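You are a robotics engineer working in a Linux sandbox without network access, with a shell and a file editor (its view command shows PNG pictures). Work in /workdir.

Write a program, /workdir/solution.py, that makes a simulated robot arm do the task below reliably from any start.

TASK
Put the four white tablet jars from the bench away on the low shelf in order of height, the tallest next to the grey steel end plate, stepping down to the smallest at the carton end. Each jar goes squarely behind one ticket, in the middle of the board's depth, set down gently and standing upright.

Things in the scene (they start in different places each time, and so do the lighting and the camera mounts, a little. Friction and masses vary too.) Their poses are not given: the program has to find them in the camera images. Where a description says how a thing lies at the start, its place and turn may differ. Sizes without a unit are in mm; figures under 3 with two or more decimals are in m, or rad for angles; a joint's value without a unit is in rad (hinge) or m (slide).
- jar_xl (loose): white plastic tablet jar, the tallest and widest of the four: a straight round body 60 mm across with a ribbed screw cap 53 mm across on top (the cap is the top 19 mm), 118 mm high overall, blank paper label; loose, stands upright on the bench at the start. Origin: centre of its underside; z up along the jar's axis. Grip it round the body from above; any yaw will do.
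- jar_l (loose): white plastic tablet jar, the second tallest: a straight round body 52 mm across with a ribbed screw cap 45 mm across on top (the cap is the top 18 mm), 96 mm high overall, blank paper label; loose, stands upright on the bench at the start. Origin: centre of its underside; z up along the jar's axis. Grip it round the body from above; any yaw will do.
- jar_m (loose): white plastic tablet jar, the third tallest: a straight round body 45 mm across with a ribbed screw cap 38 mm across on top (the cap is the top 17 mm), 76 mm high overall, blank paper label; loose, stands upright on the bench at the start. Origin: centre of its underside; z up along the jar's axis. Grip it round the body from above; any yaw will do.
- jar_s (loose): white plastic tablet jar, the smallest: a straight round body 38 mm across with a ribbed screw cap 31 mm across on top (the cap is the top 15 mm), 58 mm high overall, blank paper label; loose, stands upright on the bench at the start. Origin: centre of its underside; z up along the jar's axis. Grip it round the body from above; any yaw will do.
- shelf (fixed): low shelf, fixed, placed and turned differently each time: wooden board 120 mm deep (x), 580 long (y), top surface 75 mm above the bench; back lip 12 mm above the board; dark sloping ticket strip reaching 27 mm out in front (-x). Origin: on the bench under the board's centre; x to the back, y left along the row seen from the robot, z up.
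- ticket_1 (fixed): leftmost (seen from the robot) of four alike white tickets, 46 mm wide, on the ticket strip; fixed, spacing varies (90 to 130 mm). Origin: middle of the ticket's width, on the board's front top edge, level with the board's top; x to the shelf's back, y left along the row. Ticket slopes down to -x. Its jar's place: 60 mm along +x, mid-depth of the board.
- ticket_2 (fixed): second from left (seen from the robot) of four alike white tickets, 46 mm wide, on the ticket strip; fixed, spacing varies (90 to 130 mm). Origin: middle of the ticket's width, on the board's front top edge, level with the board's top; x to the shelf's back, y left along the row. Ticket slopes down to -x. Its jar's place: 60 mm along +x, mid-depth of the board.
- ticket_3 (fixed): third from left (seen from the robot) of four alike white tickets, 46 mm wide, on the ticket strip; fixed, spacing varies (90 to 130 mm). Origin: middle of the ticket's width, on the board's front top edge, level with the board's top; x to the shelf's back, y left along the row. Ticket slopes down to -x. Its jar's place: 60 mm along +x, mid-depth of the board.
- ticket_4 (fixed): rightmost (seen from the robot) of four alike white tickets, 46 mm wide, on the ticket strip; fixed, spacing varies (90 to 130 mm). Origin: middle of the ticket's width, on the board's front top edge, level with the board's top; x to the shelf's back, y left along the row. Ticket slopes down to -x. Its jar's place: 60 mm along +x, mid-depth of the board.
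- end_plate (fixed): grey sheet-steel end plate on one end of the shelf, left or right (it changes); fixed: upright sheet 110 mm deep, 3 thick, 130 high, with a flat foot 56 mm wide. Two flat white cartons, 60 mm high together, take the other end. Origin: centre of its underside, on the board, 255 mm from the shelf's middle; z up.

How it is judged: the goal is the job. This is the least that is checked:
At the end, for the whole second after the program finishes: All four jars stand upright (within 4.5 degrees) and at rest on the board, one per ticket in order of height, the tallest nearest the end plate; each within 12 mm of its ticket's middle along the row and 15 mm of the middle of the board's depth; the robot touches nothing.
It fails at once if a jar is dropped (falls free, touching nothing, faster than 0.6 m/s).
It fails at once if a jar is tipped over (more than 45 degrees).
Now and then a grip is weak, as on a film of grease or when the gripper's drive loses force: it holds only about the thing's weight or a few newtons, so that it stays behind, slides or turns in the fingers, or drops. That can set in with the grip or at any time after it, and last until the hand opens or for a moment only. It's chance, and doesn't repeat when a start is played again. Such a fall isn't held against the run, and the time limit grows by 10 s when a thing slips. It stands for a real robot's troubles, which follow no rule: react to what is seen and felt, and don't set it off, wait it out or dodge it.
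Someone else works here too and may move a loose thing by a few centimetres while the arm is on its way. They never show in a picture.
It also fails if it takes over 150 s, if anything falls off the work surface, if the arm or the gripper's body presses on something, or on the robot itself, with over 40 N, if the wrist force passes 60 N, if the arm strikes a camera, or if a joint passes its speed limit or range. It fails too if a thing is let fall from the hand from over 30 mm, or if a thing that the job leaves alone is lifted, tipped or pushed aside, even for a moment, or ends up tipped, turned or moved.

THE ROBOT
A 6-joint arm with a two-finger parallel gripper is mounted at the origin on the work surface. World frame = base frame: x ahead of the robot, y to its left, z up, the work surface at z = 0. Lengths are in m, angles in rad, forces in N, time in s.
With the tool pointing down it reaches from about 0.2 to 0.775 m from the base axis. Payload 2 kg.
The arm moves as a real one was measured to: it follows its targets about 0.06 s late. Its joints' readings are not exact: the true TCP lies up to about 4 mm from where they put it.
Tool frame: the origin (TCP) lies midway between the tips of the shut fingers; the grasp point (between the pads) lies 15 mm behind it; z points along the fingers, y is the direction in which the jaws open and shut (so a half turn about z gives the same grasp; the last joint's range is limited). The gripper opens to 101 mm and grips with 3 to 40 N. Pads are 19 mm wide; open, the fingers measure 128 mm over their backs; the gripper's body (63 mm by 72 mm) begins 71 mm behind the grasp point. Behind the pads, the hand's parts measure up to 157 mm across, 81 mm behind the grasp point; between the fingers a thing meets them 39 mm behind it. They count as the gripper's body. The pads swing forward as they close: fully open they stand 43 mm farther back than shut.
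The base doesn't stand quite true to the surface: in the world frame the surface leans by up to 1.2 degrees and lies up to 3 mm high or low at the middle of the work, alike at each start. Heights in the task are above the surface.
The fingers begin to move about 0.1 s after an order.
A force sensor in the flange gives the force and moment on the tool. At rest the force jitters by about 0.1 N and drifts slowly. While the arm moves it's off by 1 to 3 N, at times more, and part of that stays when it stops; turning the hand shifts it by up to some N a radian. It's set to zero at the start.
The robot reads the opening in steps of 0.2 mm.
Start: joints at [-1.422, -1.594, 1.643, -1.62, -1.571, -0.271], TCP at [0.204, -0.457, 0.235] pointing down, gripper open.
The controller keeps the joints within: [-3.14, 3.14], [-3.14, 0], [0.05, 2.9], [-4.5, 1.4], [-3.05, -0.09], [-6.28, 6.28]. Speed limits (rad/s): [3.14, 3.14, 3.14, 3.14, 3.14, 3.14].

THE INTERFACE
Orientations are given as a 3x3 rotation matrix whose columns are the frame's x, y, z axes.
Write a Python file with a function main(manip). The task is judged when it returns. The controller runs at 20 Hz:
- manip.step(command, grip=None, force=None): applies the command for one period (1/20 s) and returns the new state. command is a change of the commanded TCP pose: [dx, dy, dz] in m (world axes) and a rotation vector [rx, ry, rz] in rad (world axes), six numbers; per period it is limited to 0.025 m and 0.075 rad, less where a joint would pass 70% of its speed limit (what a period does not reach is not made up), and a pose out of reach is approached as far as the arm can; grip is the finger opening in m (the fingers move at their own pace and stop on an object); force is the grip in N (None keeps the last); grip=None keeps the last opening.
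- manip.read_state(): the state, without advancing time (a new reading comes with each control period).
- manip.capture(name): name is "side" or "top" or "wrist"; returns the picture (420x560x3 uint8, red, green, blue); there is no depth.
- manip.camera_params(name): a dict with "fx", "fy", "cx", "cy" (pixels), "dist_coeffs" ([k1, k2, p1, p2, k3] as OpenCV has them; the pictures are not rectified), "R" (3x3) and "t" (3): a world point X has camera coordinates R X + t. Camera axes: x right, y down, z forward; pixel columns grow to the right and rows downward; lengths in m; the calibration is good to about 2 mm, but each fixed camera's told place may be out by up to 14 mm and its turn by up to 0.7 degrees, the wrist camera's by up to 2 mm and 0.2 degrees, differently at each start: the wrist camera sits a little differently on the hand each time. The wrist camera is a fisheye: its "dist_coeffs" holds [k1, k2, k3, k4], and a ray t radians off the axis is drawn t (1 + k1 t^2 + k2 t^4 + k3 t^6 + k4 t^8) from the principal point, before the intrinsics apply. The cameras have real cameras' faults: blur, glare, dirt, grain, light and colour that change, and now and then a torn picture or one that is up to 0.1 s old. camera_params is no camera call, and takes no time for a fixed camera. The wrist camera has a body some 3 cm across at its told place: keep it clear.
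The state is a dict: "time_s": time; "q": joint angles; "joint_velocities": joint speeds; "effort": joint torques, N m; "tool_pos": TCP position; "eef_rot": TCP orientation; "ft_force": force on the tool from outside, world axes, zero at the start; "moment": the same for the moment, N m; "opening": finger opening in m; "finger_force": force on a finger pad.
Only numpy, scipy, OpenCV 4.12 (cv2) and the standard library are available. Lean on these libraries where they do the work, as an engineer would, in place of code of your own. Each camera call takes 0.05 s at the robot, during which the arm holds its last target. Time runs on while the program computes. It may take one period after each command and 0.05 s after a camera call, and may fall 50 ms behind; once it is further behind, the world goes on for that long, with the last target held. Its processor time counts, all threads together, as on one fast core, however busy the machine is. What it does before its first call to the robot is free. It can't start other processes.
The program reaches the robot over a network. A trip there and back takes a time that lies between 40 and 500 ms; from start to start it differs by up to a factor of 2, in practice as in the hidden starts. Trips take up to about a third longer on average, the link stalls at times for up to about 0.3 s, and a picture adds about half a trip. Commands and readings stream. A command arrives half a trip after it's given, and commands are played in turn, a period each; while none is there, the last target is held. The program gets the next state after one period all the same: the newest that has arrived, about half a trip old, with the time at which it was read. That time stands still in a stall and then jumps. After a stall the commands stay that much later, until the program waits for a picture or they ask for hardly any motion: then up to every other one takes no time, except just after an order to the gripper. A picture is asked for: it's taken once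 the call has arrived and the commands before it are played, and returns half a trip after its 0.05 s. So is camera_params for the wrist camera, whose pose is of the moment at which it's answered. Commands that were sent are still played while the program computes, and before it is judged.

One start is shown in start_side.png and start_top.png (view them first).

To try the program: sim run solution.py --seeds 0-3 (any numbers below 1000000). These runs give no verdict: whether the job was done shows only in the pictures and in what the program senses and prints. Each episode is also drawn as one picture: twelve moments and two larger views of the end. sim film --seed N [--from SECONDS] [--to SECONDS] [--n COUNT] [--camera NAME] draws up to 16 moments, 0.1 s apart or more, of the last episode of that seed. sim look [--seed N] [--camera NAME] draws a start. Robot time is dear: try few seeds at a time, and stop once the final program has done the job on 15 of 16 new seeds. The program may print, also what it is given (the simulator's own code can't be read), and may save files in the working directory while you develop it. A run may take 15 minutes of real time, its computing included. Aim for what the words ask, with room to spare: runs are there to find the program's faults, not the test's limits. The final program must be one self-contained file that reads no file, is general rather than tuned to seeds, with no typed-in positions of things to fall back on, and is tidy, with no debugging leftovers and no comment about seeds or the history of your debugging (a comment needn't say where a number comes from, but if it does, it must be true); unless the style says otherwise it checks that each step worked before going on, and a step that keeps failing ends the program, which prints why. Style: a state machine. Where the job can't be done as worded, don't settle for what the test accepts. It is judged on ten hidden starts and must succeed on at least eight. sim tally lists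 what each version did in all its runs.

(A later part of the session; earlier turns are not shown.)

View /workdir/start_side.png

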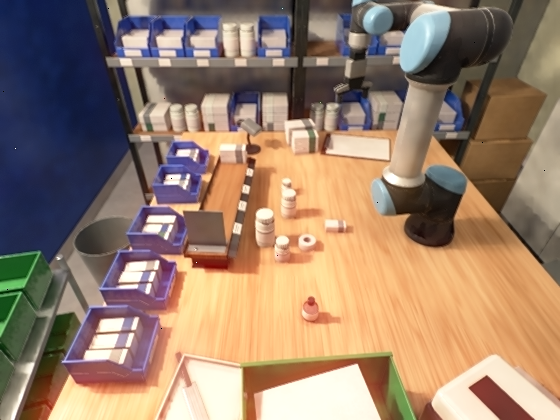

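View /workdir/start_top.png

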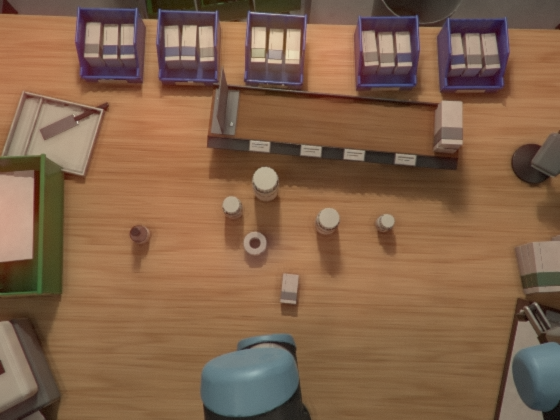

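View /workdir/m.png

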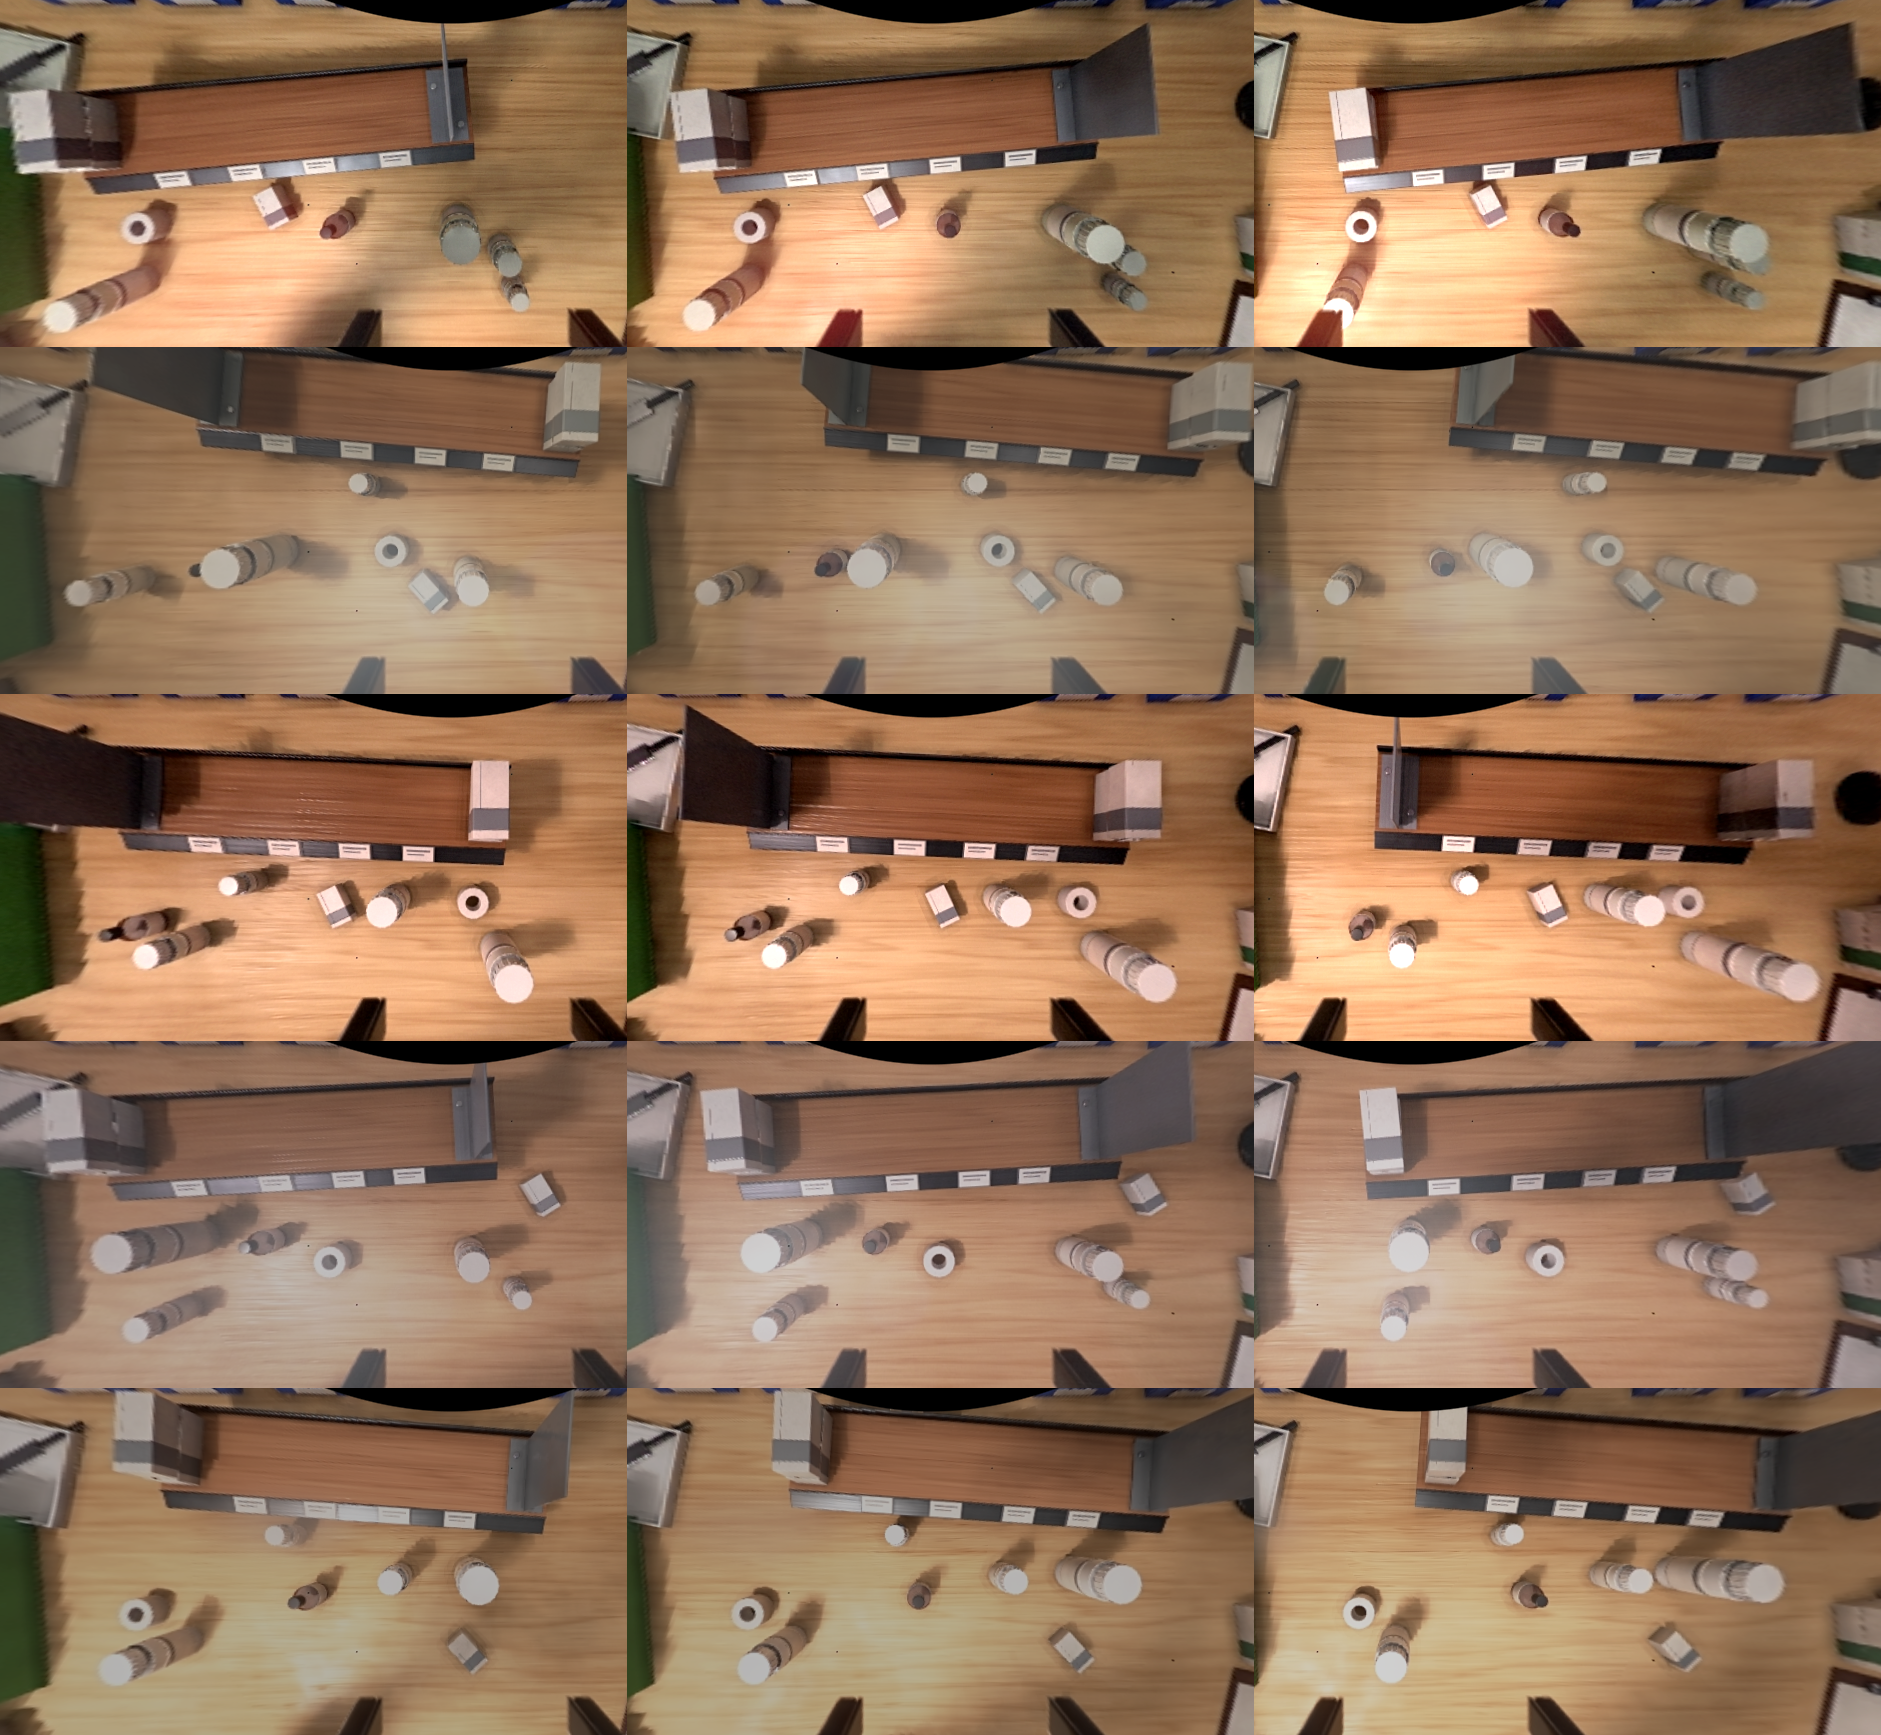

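```bash
cd /workdir; cat > vis.py <<'E'
from collections import namedtuple

import cv2
import numpy as np
from scipy import ndimage, optimize
from scipy.spatial.transform import Rotation

cv2.setNumThreads(1)

Kind = namedtuple("Kind", "name body cap cap_height height")
KINDS = (Kind("jar_xl", 0.060, 0.053, 0.019, 0.118), Kind("jar_l", 0.052, 0.045, 0.018, 0.096),
         Kind("jar_m", 0.045, 0.038, 0.017, 0.076), Kind("jar_s", 0.038, 0.031, 0.015, 0.058))
BOARD_TOP, BOARD_DEPTH, BOARD_LENGTH = 0.075, 0.120, 0.580
STRIP_DEPTH, TICKET_WIDTH = 0.027, 0.046
END_OFFSET=0.255; CARTON_HEIGHT=0.06; PLATE_HEIGHT=0.13

class View:
    """One wrist-camera picture and the pose it was taken from."""

    def __init__(self, picture, lens, rotation, centre):
        self.picture = picture
        self.lens, self.rotation, self.centre = lens, rotation, centre
        grey_level = np.median(picture[120:240, 160:400, 0])
        self.log = np.log(picture.astype(np.float32) + np.float32(0.08 * grey_level + 2))

    def pixels(self, points):
        c = (points - self.centre) @ self.rotation
        radius = np.hypot(c[..., 0], c[..., 1]) + 1e-9
        t = np.arctan2(radius, c[..., 2])
        scale = t * np.polyval(np.r_[self.lens["dist_coeffs"][3::-1], 1], t * t) / radius
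        return np.stack([self.lens["fx"] * scale * c[..., 0] + self.lens["cx"],
                         self.lens["fy"] * scale * c[..., 1] + self.lens["cy"]], -1).astype(np.float32)

    def lookup(self, pixels):
        """Log colours at pixels, and whether each shows the scene, not the hand or the lens's rim."""
        u, v = pixels[..., 0], pixels[..., 1]
        seen = (v > 1) & (v < 330) & (np.hypot(u - self.lens["cx"], v - self.lens["cy"]) < 265)
        seen &= ~((v > 283) & (u > 150) & (u < 440))
        return cv2.remap(self.log, pixels, None, cv2.INTER_LINEAR, borderMode=cv2.BORDER_REPLICATE), seen

    def sample(self, points):
        return self.lookup(self.pixels(points))

    def flatten(self, grid, z):
        """The picture as it falls on the level plane at height z."""
        return self.lookup(cv2.resize(self.pixels(grid.points(z, Grid.BLOCK)), grid.shape[::-1]))


class Grid:
    """A level raster: rows run along `heading`, columns to the left of it."""
    BLOCK = 4

    def __init__(self, centre, size, step, heading=0.0):
        self.centre, self.step = np.array(centre[:2], float), step
        self.shape = tuple(int(np.ceil(s / step / self.BLOCK)) * self.BLOCK for s in size)
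        self.axes = np.array([[np.cos(heading), np.sin(heading)], [-np.sin(heading), np.cos(heading)]])
        self.middle = (np.array(self.shape) - 1) / 2

    def place(self, index):
        return self.centre + (np.asarray(index) - self.middle) * self.step @ self.axes

    def index(self, place):
        return (np.asarray(place)[..., :2] - self.centre) @ self.axes.T / self.step + self.middle

    def points(self, z, block=1):
        rows, cols = (np.arange(0, n, block) + (block - 1) / 2 for n in self.shape)
        xy = self.place(np.stack(np.meshgrid(rows, cols, indexing="ij"), -1))
        return np.dstack([xy, np.full(xy.shape[:2], z)])

    def relevel(self, image, view, z, new_z):
        """Turn a raster that `view` gave for height z into the one for height new_z."""
        scale = (view.centre[2] - new_z) / (view.centre[2] - z)
        row, col = self.index(view.centre) * (1 - scale)
        return cv2.warpAffine(image, np.array([[scale, 0, col], [0, scale, row]]), self.shape[::-1])


def peak(image):
    return np.array(np.unravel_index(np.argmax(image), image.shape))


def disc_response(view, grid, z, radius):
    """How much each cell looks like the centre of a plain white disc at height z (1 at best), and where it is seen."""
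    colour, seen = view.flatten(grid, z)
    blue = cv2.GaussianBlur(colour[..., 2], (0, 0), 0.001 / grid.step)
    gx, gy = (cv2.Sobel(blue, cv2.CV_32F, *d, scale=0.001 / 8 / grid.step) for d in ((1, 0), (0, 1)))
    size = cv2.magnitude(gx, gy)
    norm = seen / np.sqrt(size * size + np.float32(0.02 ** 2))
    gx, gy, size = gx * norm, gy * norm, size * norm
    n = int((radius + 0.003) / grid.step)
    y, x = np.mgrid[-n:n + 1, -n:n + 1] * grid.step
    r = np.hypot(x, y) + 1e-9
    ring = np.exp(-0.5 * ((r - radius) / 0.0012) ** 2)
    ring /= ring.sum()
    core = (r < radius - 0.005) / np.sum(r < radius - 0.005)
    response = -cv2.filter2D(gx, -1, ring * x / r) - cv2.filter2D(gy, -1, ring * y / r) - cv2.filter2D(size, -1, core)
    return response * seen, seen.astype(np.float32)


def find_cap(views, kind, grid, floor, rises, allowed=None):
    z = floor + kind.height
    maps = [disc_response(v, grid, z, kind.cap / 2 - 0.0005) for v in views]
    best = []
    for rise in rises:
        total = weight = 0
        for view, (response, seen) in zip(views, maps):
            total = total + grid.relevel(np.maximum(response,0), view, z, z + rise)
            weight = weight + grid.relevel(seen, view, z, z + rise)
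        best.append(total / np.maximum(weight, min(len(views), 2)))
    best=np.array(best)
    return best
E
cat > t2.py <<'E'
from vis import *
import pickle,time
np.set_printoptions(precision=3,suppress=True,linewidth=170)
def load(s):
    D=pickle.load(open(f'data/sv{s}.pkl','rb'))
    return [View(d[1],d[2],d[2]['R'].T,-d[2]['R'].T@d[2]['t']) for d in D[3:6]]
if __name__=='__main__':
 for s in range(1,13):
    V=load(s); g=Grid((0.42,0),(0.44,0.96),0.0015); t=time.process_time()
    rises=np.arange(-0.012,0.0121,0.002)
    out=''
    for k in KINDS:
        b=find_cap(V,k,g,0,rises); p=peak(b); sc=b.max(); m=b.max(0); m[max(0,p[1]-15):p[1]+15,max(0,p[2]-15):p[2]+15]=0
        out+=f'{k.name} {g.place(p[1:])} {rises[p[0]]*1e3:3.0f} {sc:.2f}/{m.max():.2f} | '
    print(s,out,round(time.process_time()-t,2))
E
python3 t2.py
```

```text
1 jar_xl [ 0.409 -0.22 ]  -6 0.67/0.24 | jar_l [0.304 0.338]   4 0.50/0.34 | jar_m [ 0.362 -0.295]  -6 0.43/0.25 | jar_s [ 0.293 -0.316]  -6 0.53/0.20 |  0.63
2 jar_xl [0.442 0.1  ]   0 0.83/0.28 | jar_l [ 0.401 -0.238]  -6 0.77/0.31 | jar_m [0.394 0.344]   4 0.80/0.36 | jar_s [ 0.559 -0.059]  -4 0.82/0.32 |  0.6
3 jar_xl [0.313 0.332]   6 0.56/0.28 | jar_l [ 0.494 -0.436] -12 0.73/0.35 | jar_m [0.433 0.2  ]   4 0.83/0.40 | jar_s [ 0.488 -0.062]  -2 0.82/0.38 |  0.65
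4 jar_xl [ 0.514 -0.253] -10 0.84/0.27 | jar_l [0.517 0.328]   2 0.77/0.45 | jar_m [ 0.485 -0.436] -12 0.78/0.34 | jar_s [0.499 0.014]  -4 0.83/0.54 |  0.63
5 jar_xl [ 0.347 -0.29 ]  -8 0.79/0.27 | jar_l [ 0.439 -0.107]  -6 0.84/0.39 | jar_m [0.368 0.25 ]   0 0.83/0.37 | jar_s [0.47  0.145]   0 0.83/0.41 |  0.67
6 jar_xl [ 0.443 -0.305]  -6 0.77/0.26 | jar_l [ 0.497 -0.028]   0 0.69/0.38 | jar_m [0.332 0.4  ]   8 0.75/0.32 | jar_s [ 0.44  -0.221]  -6 0.81/0.27 |  0.63
7 jar_xl [ 0.403 -0.392]  -8 0.72/0.30 | jar_l [ 0.409 -0.178]  -4 0.78/0.40 | jar_m [ 0.476 -0.055]  -2 0.82/0.41 | jar_s [0.442 0.118]   0 0.84/0.43 |  0.6
8 jar_xl [ 0.391 -0.331]  -6 0.66/0.24 | jar_l [ 0.392 -0.167]  -4 0.75/0.43 | jar_m [ 0.347 -0.409]  -6 0.55/0.40 | jar_s [0.452 0.046]   0 0.74/0.39 |  0.64
9 jar_xl [0.454 0.238]   2 0.80/0.27 | jar_l [ 0.427 -0.239]  -6 0.79/0.25 | jar_m [0.331 0.26 ]   4 0.77/0.40 | jar_s [ 0.362 -0.319]  -6 0.78/0.37 |  0.72
10 jar_xl [ 0.472 -0.244]  -8 0.83/0.31 | jar_l [0.352 0.263]   2 0.82/0.41 | jar_m [ 0.469 -0.113]  -6 0.86/0.36 | jar_s [0.541 0.073]  -2 0.88/0.46 |  0.77
11 jar_xl [ 0.473 -0.247]  -6 0.82/0.27 | jar_l [ 0.454 -0.115]  -4 0.85/0.41 | jar_m [0.476 0.307]   0 0.71/0.43 | jar_s [0.364 0.305]   0 0.57/0.27 |  0.65
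12 jar_xl [0.394 0.325]   6 0.78/0.31 | jar_l [0.503 0.092]   0 0.79/0.22 | jar_m [ 0.464 -0.22 ]  -6 0.63/0.25 | jar_s [ 0.479 -0.064]  -2 0.69/0.28 |  0.6
```

```bash
cd /workdir; cat > t3.py <<'E'
from t2 import *
rows=[]
for s in range(1,13):
    V=load(s); g=Grid((0.6,0),(0.3,0.9),0.0015)
    cs=[v.flatten(g,0.07) for v in V]
    w=np.array([c[1] for c in cs]).astype(float)+1e-6
    ch=sum((c[0][...,2]-c[0][...,0])*k for c,k in zip(cs,w))/w.sum(0)
    lu=sum((c[0][...,2]-np.median(c[0][...,0]))*k for c,k in zip(cs,w))/w.sum(0)
    ch-=np.median(ch)
    rows.append(np.hstack([np.clip(ch*250+100,0,255),np.clip(lu*80+200,0,255)]))
cv2.imwrite('m.png',np.vstack(rows[:9]).astype(np.uint8))
E
python3 t3.py
```

View /workdir/m.png

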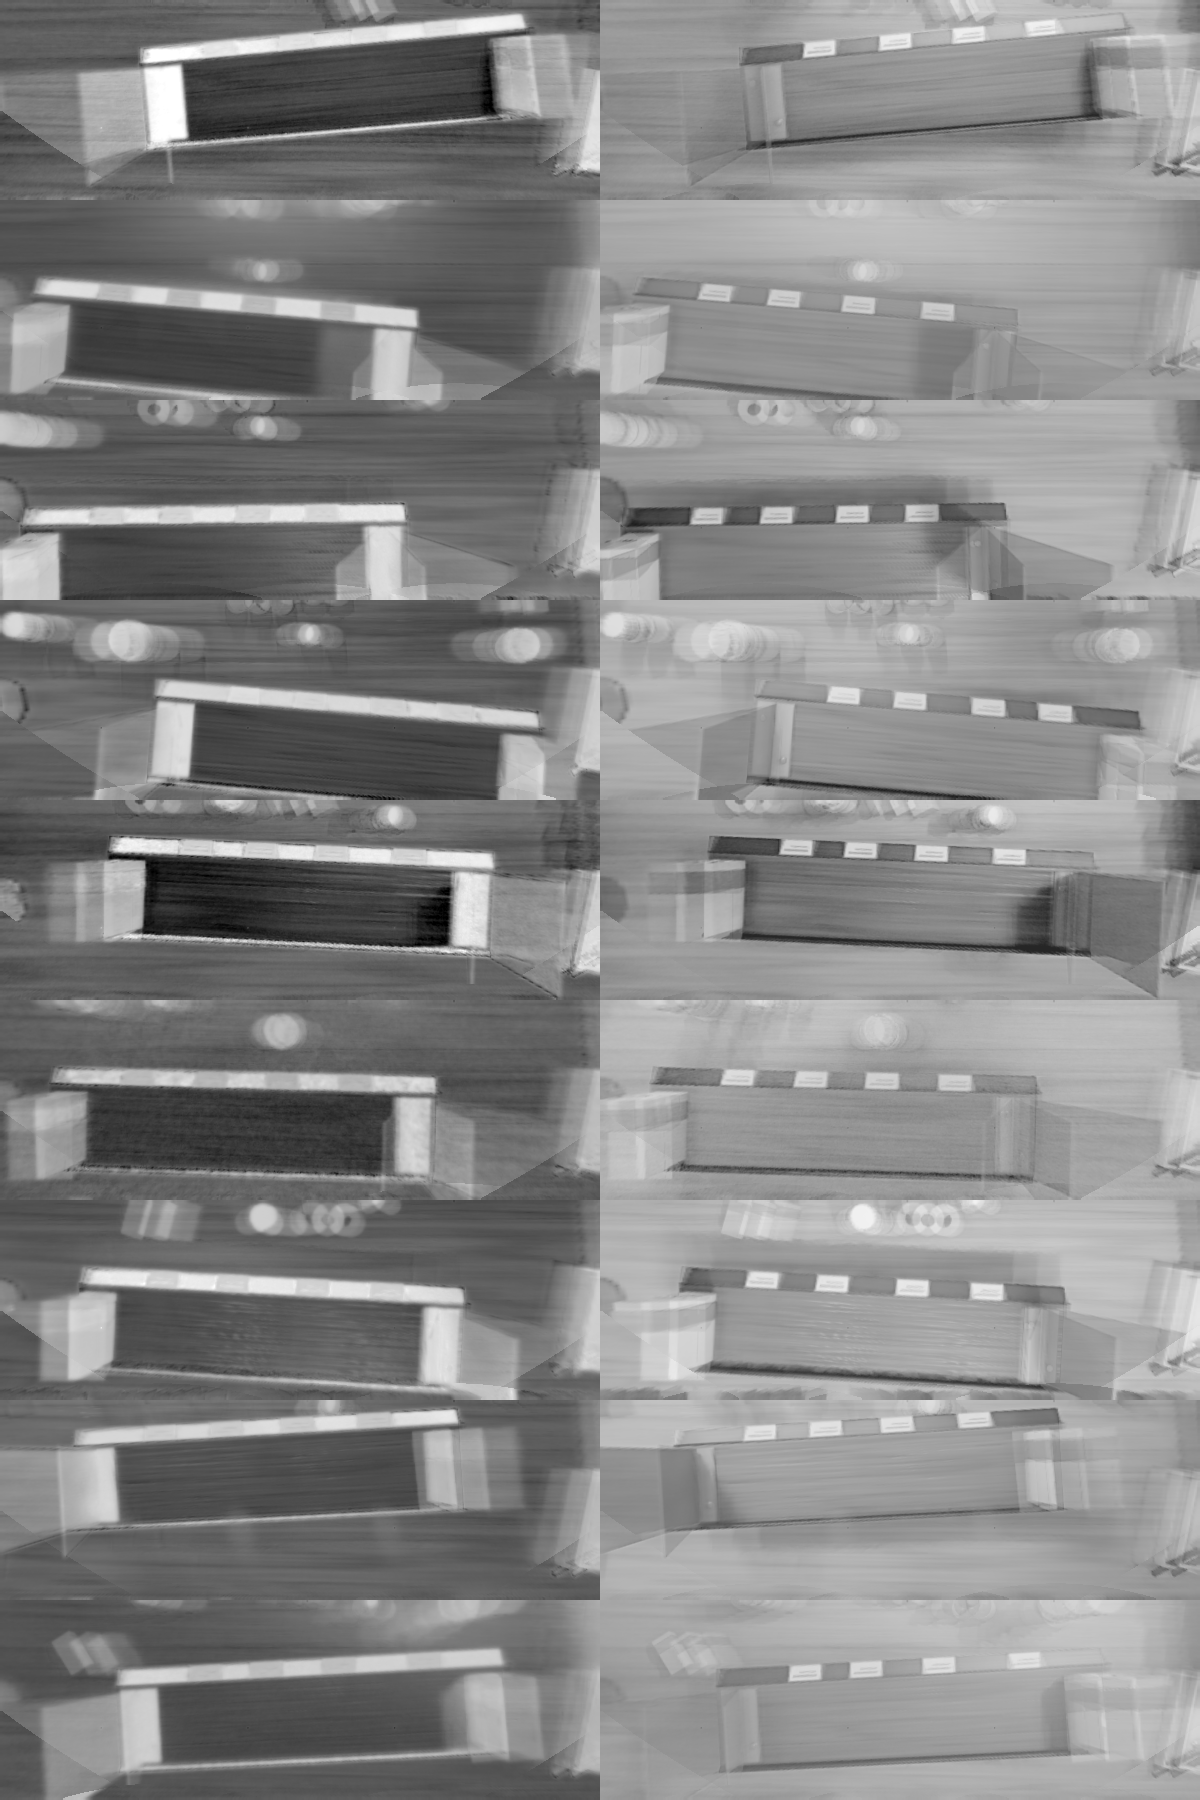

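```bash
cd /workdir; python3 - <<'E'
s=open('vis.py').read()
s=s[:s.index('def find_cap(')]
s=s.replace('''        return np.dstack([xy, np.full(xy.shape[:2], z)])''','''        return np.dstack([xy, z(xy) if callable(z) else np.full(xy.shape[:2], z)])''')
s=s.replace('"""The picture as it falls on the level plane at height z."""','"""The picture as it falls on the plane of height z (a number, or a function of the place)."""')
s+='''def cap_scores(views, kind, grid, floor, rises):
    """Agreement of the views on a cap of this kind, per grid cell and per error in the floor's height."""
    z = floor + kind.height
    maps = [disc_response(view, grid, z, kind.cap / 2 - 0.0005) for view in views]
    scores = []
    for rise in rises:
        total = weight = 0
        for view, (response, seen) in zip(views, maps):
            total = total + grid.relevel(response, view, z, z + rise)
            weight = weight + grid.relevel(seen, view, z, z + rise)
        scores.append(total / np.maximum(weight, min(len(views), 2)))
    return np.array(scores)


def locate_jar(views, kind, near, floor, reach, rises=(0.0,)):
    """The foot of a jar standing within `reach` of `near`, and the score of the match."""
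    grid = Grid(near, (2 * reach + kind.body,) * 2, 0.001)
    scores = cap_scores(views, kind, grid, floor, rises)
    scores *= np.linalg.norm(grid.points(0)[..., :2] - grid.centre, axis=-1) <= reach
    level, *cell = peak(scores)
    return np.r_[grid.place(cell), floor + rises[level]], float(scores.max())


def find_jars(views):
    """Foot and score of each jar on the bench; the clearest match claims its place first."""
    grid = Grid((0.42, 0), (0.48, 1.1), 0.002)
    places = grid.points(0)[..., :2]
    scores = {k: cap_scores(views, k, grid, 0, np.arange(-0.015, 0.016, 0.003)).max(0) for k in KINDS}
    found = {}
    while scores:
        kind = max(scores, key=lambda k: scores[k].max())
        near = grid.place(peak(scores.pop(kind)))
        found[kind] = locate_jar(views, kind, near, 0, 0.015, np.arange(-0.016, 0.017, 0.001))
        for others in scores.values():
            others[np.linalg.norm(places - near, axis=-1) < 0.04] = 0
    return found


class Plane:
    """A nearly level plane fitted through points; call it for the height at a place."""

    def __init__(self, points):
        points = np.array(points)
        self.origin = points.mean(0)
        spread = points - self.origin
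        self.slope = np.linalg.solve(spread[:, :2].T @ spread[:, :2] + 0.05 ** 2 * np.eye(2),
                                     spread[:, :2].T @ spread[:, 2])

    def __call__(self, place):
        return self.origin[2] + (np.asarray(place)[..., :2] - self.origin[:2]) @ self.slope

    def above(self, height):
        return lambda place: self(place) + height


def greyness(colour):
    """High for white, grey and black things, low for wood."""
    return colour[..., 2] - colour[..., 0]


def mean_greyness(views, grid, z):
    flats = [view.flatten(grid, z) for view in views]
    return sum(greyness(c) * seen for c, seen in flats) / np.maximum(sum(1.0 * seen for _, seen in flats), 1)


def find_strip(views, bench):
    """Centre and heading of the ticket strip: a long grey band with wood on both sides."""
    grid = Grid((0.58, 0), (0.48, 1.2), 0.003)
    grey = mean_greyness(views, grid, bench.above(TICKET_LEVEL)).astype(np.float32)
    depth, length = round(STRIP_DEPTH / grid.step), round(BOARD_LENGTH / grid.step) | 1
    best = (-np.inf, None, None)
    for heading in np.radians(np.arange(-30, 30.1, 1)):
        turned = Grid(grid.centre, (0.48, 1.2), grid.step, heading)
        corners = np.float32([[0, 0], [0, 100], [100, 0]])
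        to_grid = cv2.getAffineTransform(corners[:, ::-1].copy(), np.float32(grid.index(turned.place(corners))[:, ::-1]))
        band = cv2.blur(cv2.warpAffine(grey, to_grid, grid.shape[::-1], flags=cv2.INTER_LINEAR | cv2.WARP_INVERSE_MAP,
                                       borderMode=cv2.BORDER_REPLICATE), (1, depth))
        score = cv2.blur(band - np.maximum(np.roll(band, depth, 0), np.roll(band, -depth, 0)), (length, 1))
        score[:2 * depth] = score[-2 * depth:] = 0
        best = max(best, (score.max(), turned.place(peak(score)), heading), key=lambda b: b[0])
    return best[1:]


def find_tickets(views, bench, centre, heading):
    """Middles of the four tickets' faces from right to left, and the weakest one's score."""
    grid = Grid(centre, (0.012, BOARD_LENGTH), 0.001, heading)
    half = round(TICKET_WIDTH / 2 / grid.step)
    rises = np.arange(-0.008, 0.0081, 0.001)
    scores = np.zeros((len(rises), grid.shape[1]))
    for row, rise in zip(scores, rises):
        for view in views:
            colour, seen = view.flatten(grid, bench.above(TICKET_LEVEL + rise))
            edge = np.tanh(ndimage.gaussian_filter1d(colour.mean((0, 2)), 2, order=1) / 0.1) * seen.all(0)
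            row += (np.roll(edge, half) - np.roll(edge, -half)) / 2 / len(views)
    tickets, weakest = [], 1
    for _ in range(4):
        level, col = peak(scores)
        weakest = scores.max()
        place = grid.place((grid.middle[0], col))
        tickets.append((col, np.r_[place, bench(place) + TICKET_LEVEL + rises[level]]))
        scores[:, max(col - 75, 0):col + 75] = -1
    return np.array([t for _, t in sorted(tickets, key=lambda t: t[0])]), weakest


def find_front_edge(views, bench, centre, heading):
    """A point on, and the heading of, the line where the grey strip ends and the board's wood begins."""
    grid = Grid(centre, (0.07, 0.42), 0.001, heading)
    fall = -ndimage.gaussian_filter(mean_greyness(views, grid, bench.above(BOARD_TOP)), (1.5, 8), order=(1, 0))
    cols = np.arange(10, grid.shape[1], 20)
    points = grid.place(np.c_[fall[:, cols].argmax(0), cols])
    dx, dy, x, y = cv2.fitLine(np.float32(points * 1000), cv2.DIST_HUBER, 0, 0.01, 0.001).ravel()
    along = np.array([dx, dy], float) * np.sign(dy)
    point = np.array([x, y], float) / 1000
    return point + along * ((centre - point) @ along), np.arctan2(-along[0], along[1])


def plate_evidence(views, bench, middle, heading, side):
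    """Two signs that the plate, not the cartons, stands at one end: the end is dark, and it is tall."""
    axes = Grid(middle, (1, 1), 1, heading).axes
    end = middle + side * END_OFFSET * axes[1]
    lid, board = Grid(end, (0.08, 0.03), 0.002, heading), Grid(end - side * 0.07 * axes[1], (0.08, 0.03), 0.002, heading)
    depth, height = np.meshgrid(np.linspace(-0.04, 0.04, 15), np.linspace(0.09, 0.12, 6))
    sheet = np.dstack([end + depth[..., None] * axes[0], bench(end) + BOARD_TOP + height])
    dark, tall = [], []
    for view in views:
        (on_lid, lid_seen), (wood, wood_seen) = (view.flatten(lid, bench.above(BOARD_TOP + CARTON_HEIGHT)),
                                                 view.flatten(board, bench.above(BOARD_TOP)))
        on_sheet, sheet_seen = view.sample(sheet)
        if lid_seen.mean() > 0.3 and wood_seen.any():
            dark.append(np.median(wood[wood_seen][:, 0]) - np.percentile(on_lid[lid_seen][:, 2], 70))
        if sheet_seen.mean() > 0.3 and wood_seen.any():
            tall.append(np.median(greyness(on_sheet)[sheet_seen]) - np.median(greyness(wood)[wood_seen]))
    return np.round(dark,2), np.round(tall,2)
'''
s=s.replace("END_OFFSET=","TICKET_LEVEL=0.068\nEND_OFFSET=").replace("return response * seen, seen","return np.maximum(response, 0) * seen, seen")
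open('vis.py','w').write(s)
E
cat > t4.py <<'E'
from t2 import *
allp=[]
for s in range(1,13):
    V=load(s); t=time.process_time()
    J=find_jars(V); b=Plane([j[0] for j in J.values()]); t1=time.process_time()
    c,h=find_strip(V,b); T,w=find_tickets(V,b,c,h); e,h2=find_front_edge(V,b,c,h)
    ax=np.array([[np.cos(h2),np.sin(h2)],[-np.sin(h2),np.cos(h2)]])
    print(s,np.array([j[1] for j in J.values()]),b.slope,e,np.degrees([h,h2]),((T[:,:2]-e)@ax.T*1e3).T.round(1).tolist(),((T[:,2]-b(T))*1e3).round(),round(w,2),round(t1-t,2),round(time.process_time()-t1,2))
    for side in (1,-1): print('     ',side,plate_evidence(V,b,e+ax[0]*0.06,h2,side))
    allp+=[np.r_[j[0],0] for j in J.values()]+[np.r_[t,1] for t in T]
A=np.array(allp); M=np.c_[A[:,:2]-[0.45,0],np.ones(len(A)),A[:,3]]; x=np.linalg.lstsq(M,A[:,2],rcond=None)[0]; print(x*1e3,np.std(M@x-A[:,2]))
E
python3 t4.py
```

```text
1 [0.656 0.537 0.502 0.425] [-0.006  0.021] [ 0.786 -0.525] [ 3.    -3.409] [[36.7, 6.8, -10.0, -18.5], [-271.8, -5.5, 144.6, 220.1]] [63. 62. 70. 63.] 0.08 0.8 0.11
      1 (array([], dtype=float64), array([], dtype=float64))
      -1 (array([], dtype=float64), array([], dtype=float64))
2 [0.837 0.822 0.795 0.778] [-0.003  0.014] [ 0.615 -0.113] [-5.    -4.905] [[-13.9, -13.8, -13.6, -13.4], [-167.5, -62.5, 50.5, 169.5]] [72. 72. 73. 74.] 0.79 0.76 0.11
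      1 (array([ 0.27,  0.27, -0.12], dtype=float32), array([0.33], dtype=float32))
      -1 (array([-0.04, -0.05], dtype=float32), array([0.15, 0.07], dtype=float32))
3 [0.835 0.828 0.72  0.561] [-0.003  0.021] [ 0.635 -0.133] [1.    0.856] [[-11.6, -11.9, -12.1, -12.4], [-159.5, -53.5, 61.5, 166.5]] [73. 73. 73. 73.] 0.91 0.72 0.11
      1 (array([1.06, 0.52, 0.01], dtype=float32), array([0.14, 0.33, 0.45], dtype=float32))
      -1 (array([-0.26, -0.28], dtype=float32), array([0.41], dtype=float32))
4 [0.837 0.841 0.777 0.736] [0.    0.022] [0.618 0.068] [-5.   -4.59] [[-13.6, -12.9, -12.0, -11.3], [-153.5, -53.5, 64.5, 163.5]] [73. 73. 73. 74.] 0.85 0.62 0.07
      1 (array([-0.14,  0.09], dtype=float32), array([0.11], dtype=float32))
      -1 (array([0.18, 1.  , 1.02], dtype=float32), array([0.56, 0.33], dtype=float32))
5 [0.836 0.828 0.821 0.785] [-0.001  0.019] [ 0.786 -0.531] [ 3.    -4.819] [[44.8, 6.3, -13.6, -23.9], [-276.9, 3.5, 148.1, 223.4]] [60. 66. 70. 62.] 0.09 0.53 0.07
      1 (array([], dtype=float64), array([], dtype=float64))
      -1 (array([], dtype=float64), array([], dtype=float64))
6 [0.798 0.773 0.752 0.656] [0.004 0.021] [ 0.582 -0.086] [-1.    -1.369] [[-13.2, -13.9, -14.6, -15.3], [-159.5, -48.5, 58.5, 167.5]] [72. 72. 71. 72.] 0.78 0.6 0.07
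      1 (array([0.6 , 0.7 , 0.51], dtype=float32), array([0.45, 0.47, 0.41], dtype=float32))
      -1 (array([-0.06, -0.09], dtype=float32), array([0.28, 0.16], dtype=float32))
7 [0.845 0.82  0.78  0.717] [-0.003  0.017] [ 0.592 -0.044] [-3.    -3.037] [[-12.5, -12.5, -12.6, -12.7], [-164.5, -58.5, 62.5, 173.5]] [73. 73. 73. 74.] 0.93 0.54 0.08
      1 (array([ 0.76,  0.85, -0.16], dtype=float32), array([0.29, 0.43], dtype=float32))
      -1 (array([-0.48, -0.5 , -0.11], dtype=float32), array([0.48, 0.06], dtype=float32))
8 [0.737 0.762 0.668 0.543] [-0.001  0.014] [ 0.502 -0.051] [3.    3.202] [[-14.6, -14.3, -13.9, -13.5], [-159.5, -59.5, 46.5, 162.5]] [72. 73. 73. 73.] 0.69 0.52 0.07
      1 (array([ 0.03, -0.08, -0.17], dtype=float32), array([0.14, 0.08, 0.48], dtype=float32))
      -1 (array([0.81, 0.96, 0.95], dtype=float32), array([0.32, 0.32], dtype=float32))
9 [0.776 0.793 0.813 0.783] [0.001 0.018] [0.563 0.013] [3. 3.] [[-12.5, -12.5, -12.5, -12.5], [-154.5, -62.5, 46.5, 173.5]] [73. 74. 74. 75.] 0.67 0.52 0.08
      1 (array([-0.26, -0.24, -0.25], dtype=float32), array([0.08, 0.4 ], dtype=float32))
      -1 (array([0.23, 0.39, 0.52], dtype=float32), array([0.45, 0.48], dtype=float32))
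10 [0.882 0.867 0.829 0.835] [0.    0.021] [ 0.588 -0.059] [-4.    -4.059] [[-13.2, -13.3, -13.4, -13.5], [-161.5, -60.5, 51.5, 155.5]] [73. 73. 74. 74.] 0.66 0.59 0.07
      1 (array([-0.08, -0.08, -0.29], dtype=float32), array([0.15, 0.53], dtype=float32))
      -1 (array([0.61, 0.56, 0.75], dtype=float32), array([0.45, 0.49], dtype=float32))
11 [0.859 0.834 0.686 0.561] [-0.001  0.01 ] [0.584 0.007] [-5.    -5.341] [[-13.1, -13.8, -14.6, -15.2], [-172.5, -55.5, 63.5, 172.5]] [74. 73. 73. 74.] 0.81 0.52 0.06
      1 (array([-0.18, -0.23, -0.17], dtype=float32), array([0.17, 0.53], dtype=float32))
      -1 (array([0.5 , 0.89, 0.92], dtype=float32), array([0.6 , 0.51], dtype=float32))
12 [0.77  0.78  0.689 0.616] [-0.011  0.018] [ 0.579 -0.043] [-4.    -3.575] [[-14.1, -13.3, -12.4, -11.7], [-166.5, -53.5, 63.5, 159.5]] [73. 74. 74. 75.] 0.93 0.52 0.07
      1 (array([0.32, 0.19, 0.3 ], dtype=float32), array([0.74, 0.72], dtype=float32))
      -1 (array([-0.48, -0.42, -0.24], dtype=float32), array([0.69, 0.01], dtype=float32))
[-28.8    20.99   -2.61   76.618] 0.00216441935934382
```

```bash
cd /workdir; cat > t5.py <<'E'
from t2 import *
def thing(view,grid,z):
    c,seen=view.flatten(grid,z)
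    ch=np.dstack([c[...,2]-c[...,1],c[...,0]-c[...,1],c[...,1]])
    ch=cv2.GaussianBlur(ch,(0,0),1)
    small=ch[::6,::6]
    bg=cv2.resize(ndimage.median_filter(small,(11,11,1)),grid.shape[::-1])
    d=ch-bg
    return d,seen
rows=[]
for s in (1,2,3,5,6,8,9,10,11,12):
    V=load(s); g=Grid((0.42,0),(0.36,1.0),0.002)
    r=[thing(v,g,0.015) for v in V]
    a=np.min([np.where(k,d[...,0],9) for d,k in r],0)
    b=np.min([np.where(k,np.abs(d[...,2]),9) for d,k in r],0)
    c=np.exp(V[1].flatten(g,0.015)[0]); c=c/np.median(c)*130
    rows.append(np.hstack([np.dstack([np.clip(a*1000,0,255)]*3),np.dstack([np.clip(b*400,0,255)]*3),np.clip(c[...,::-1],0,255)]))
cv2.imwrite('m.png',np.vstack(rows).astype(np.uint8))
E
python3 t5.py
```

View /workdir/m.png

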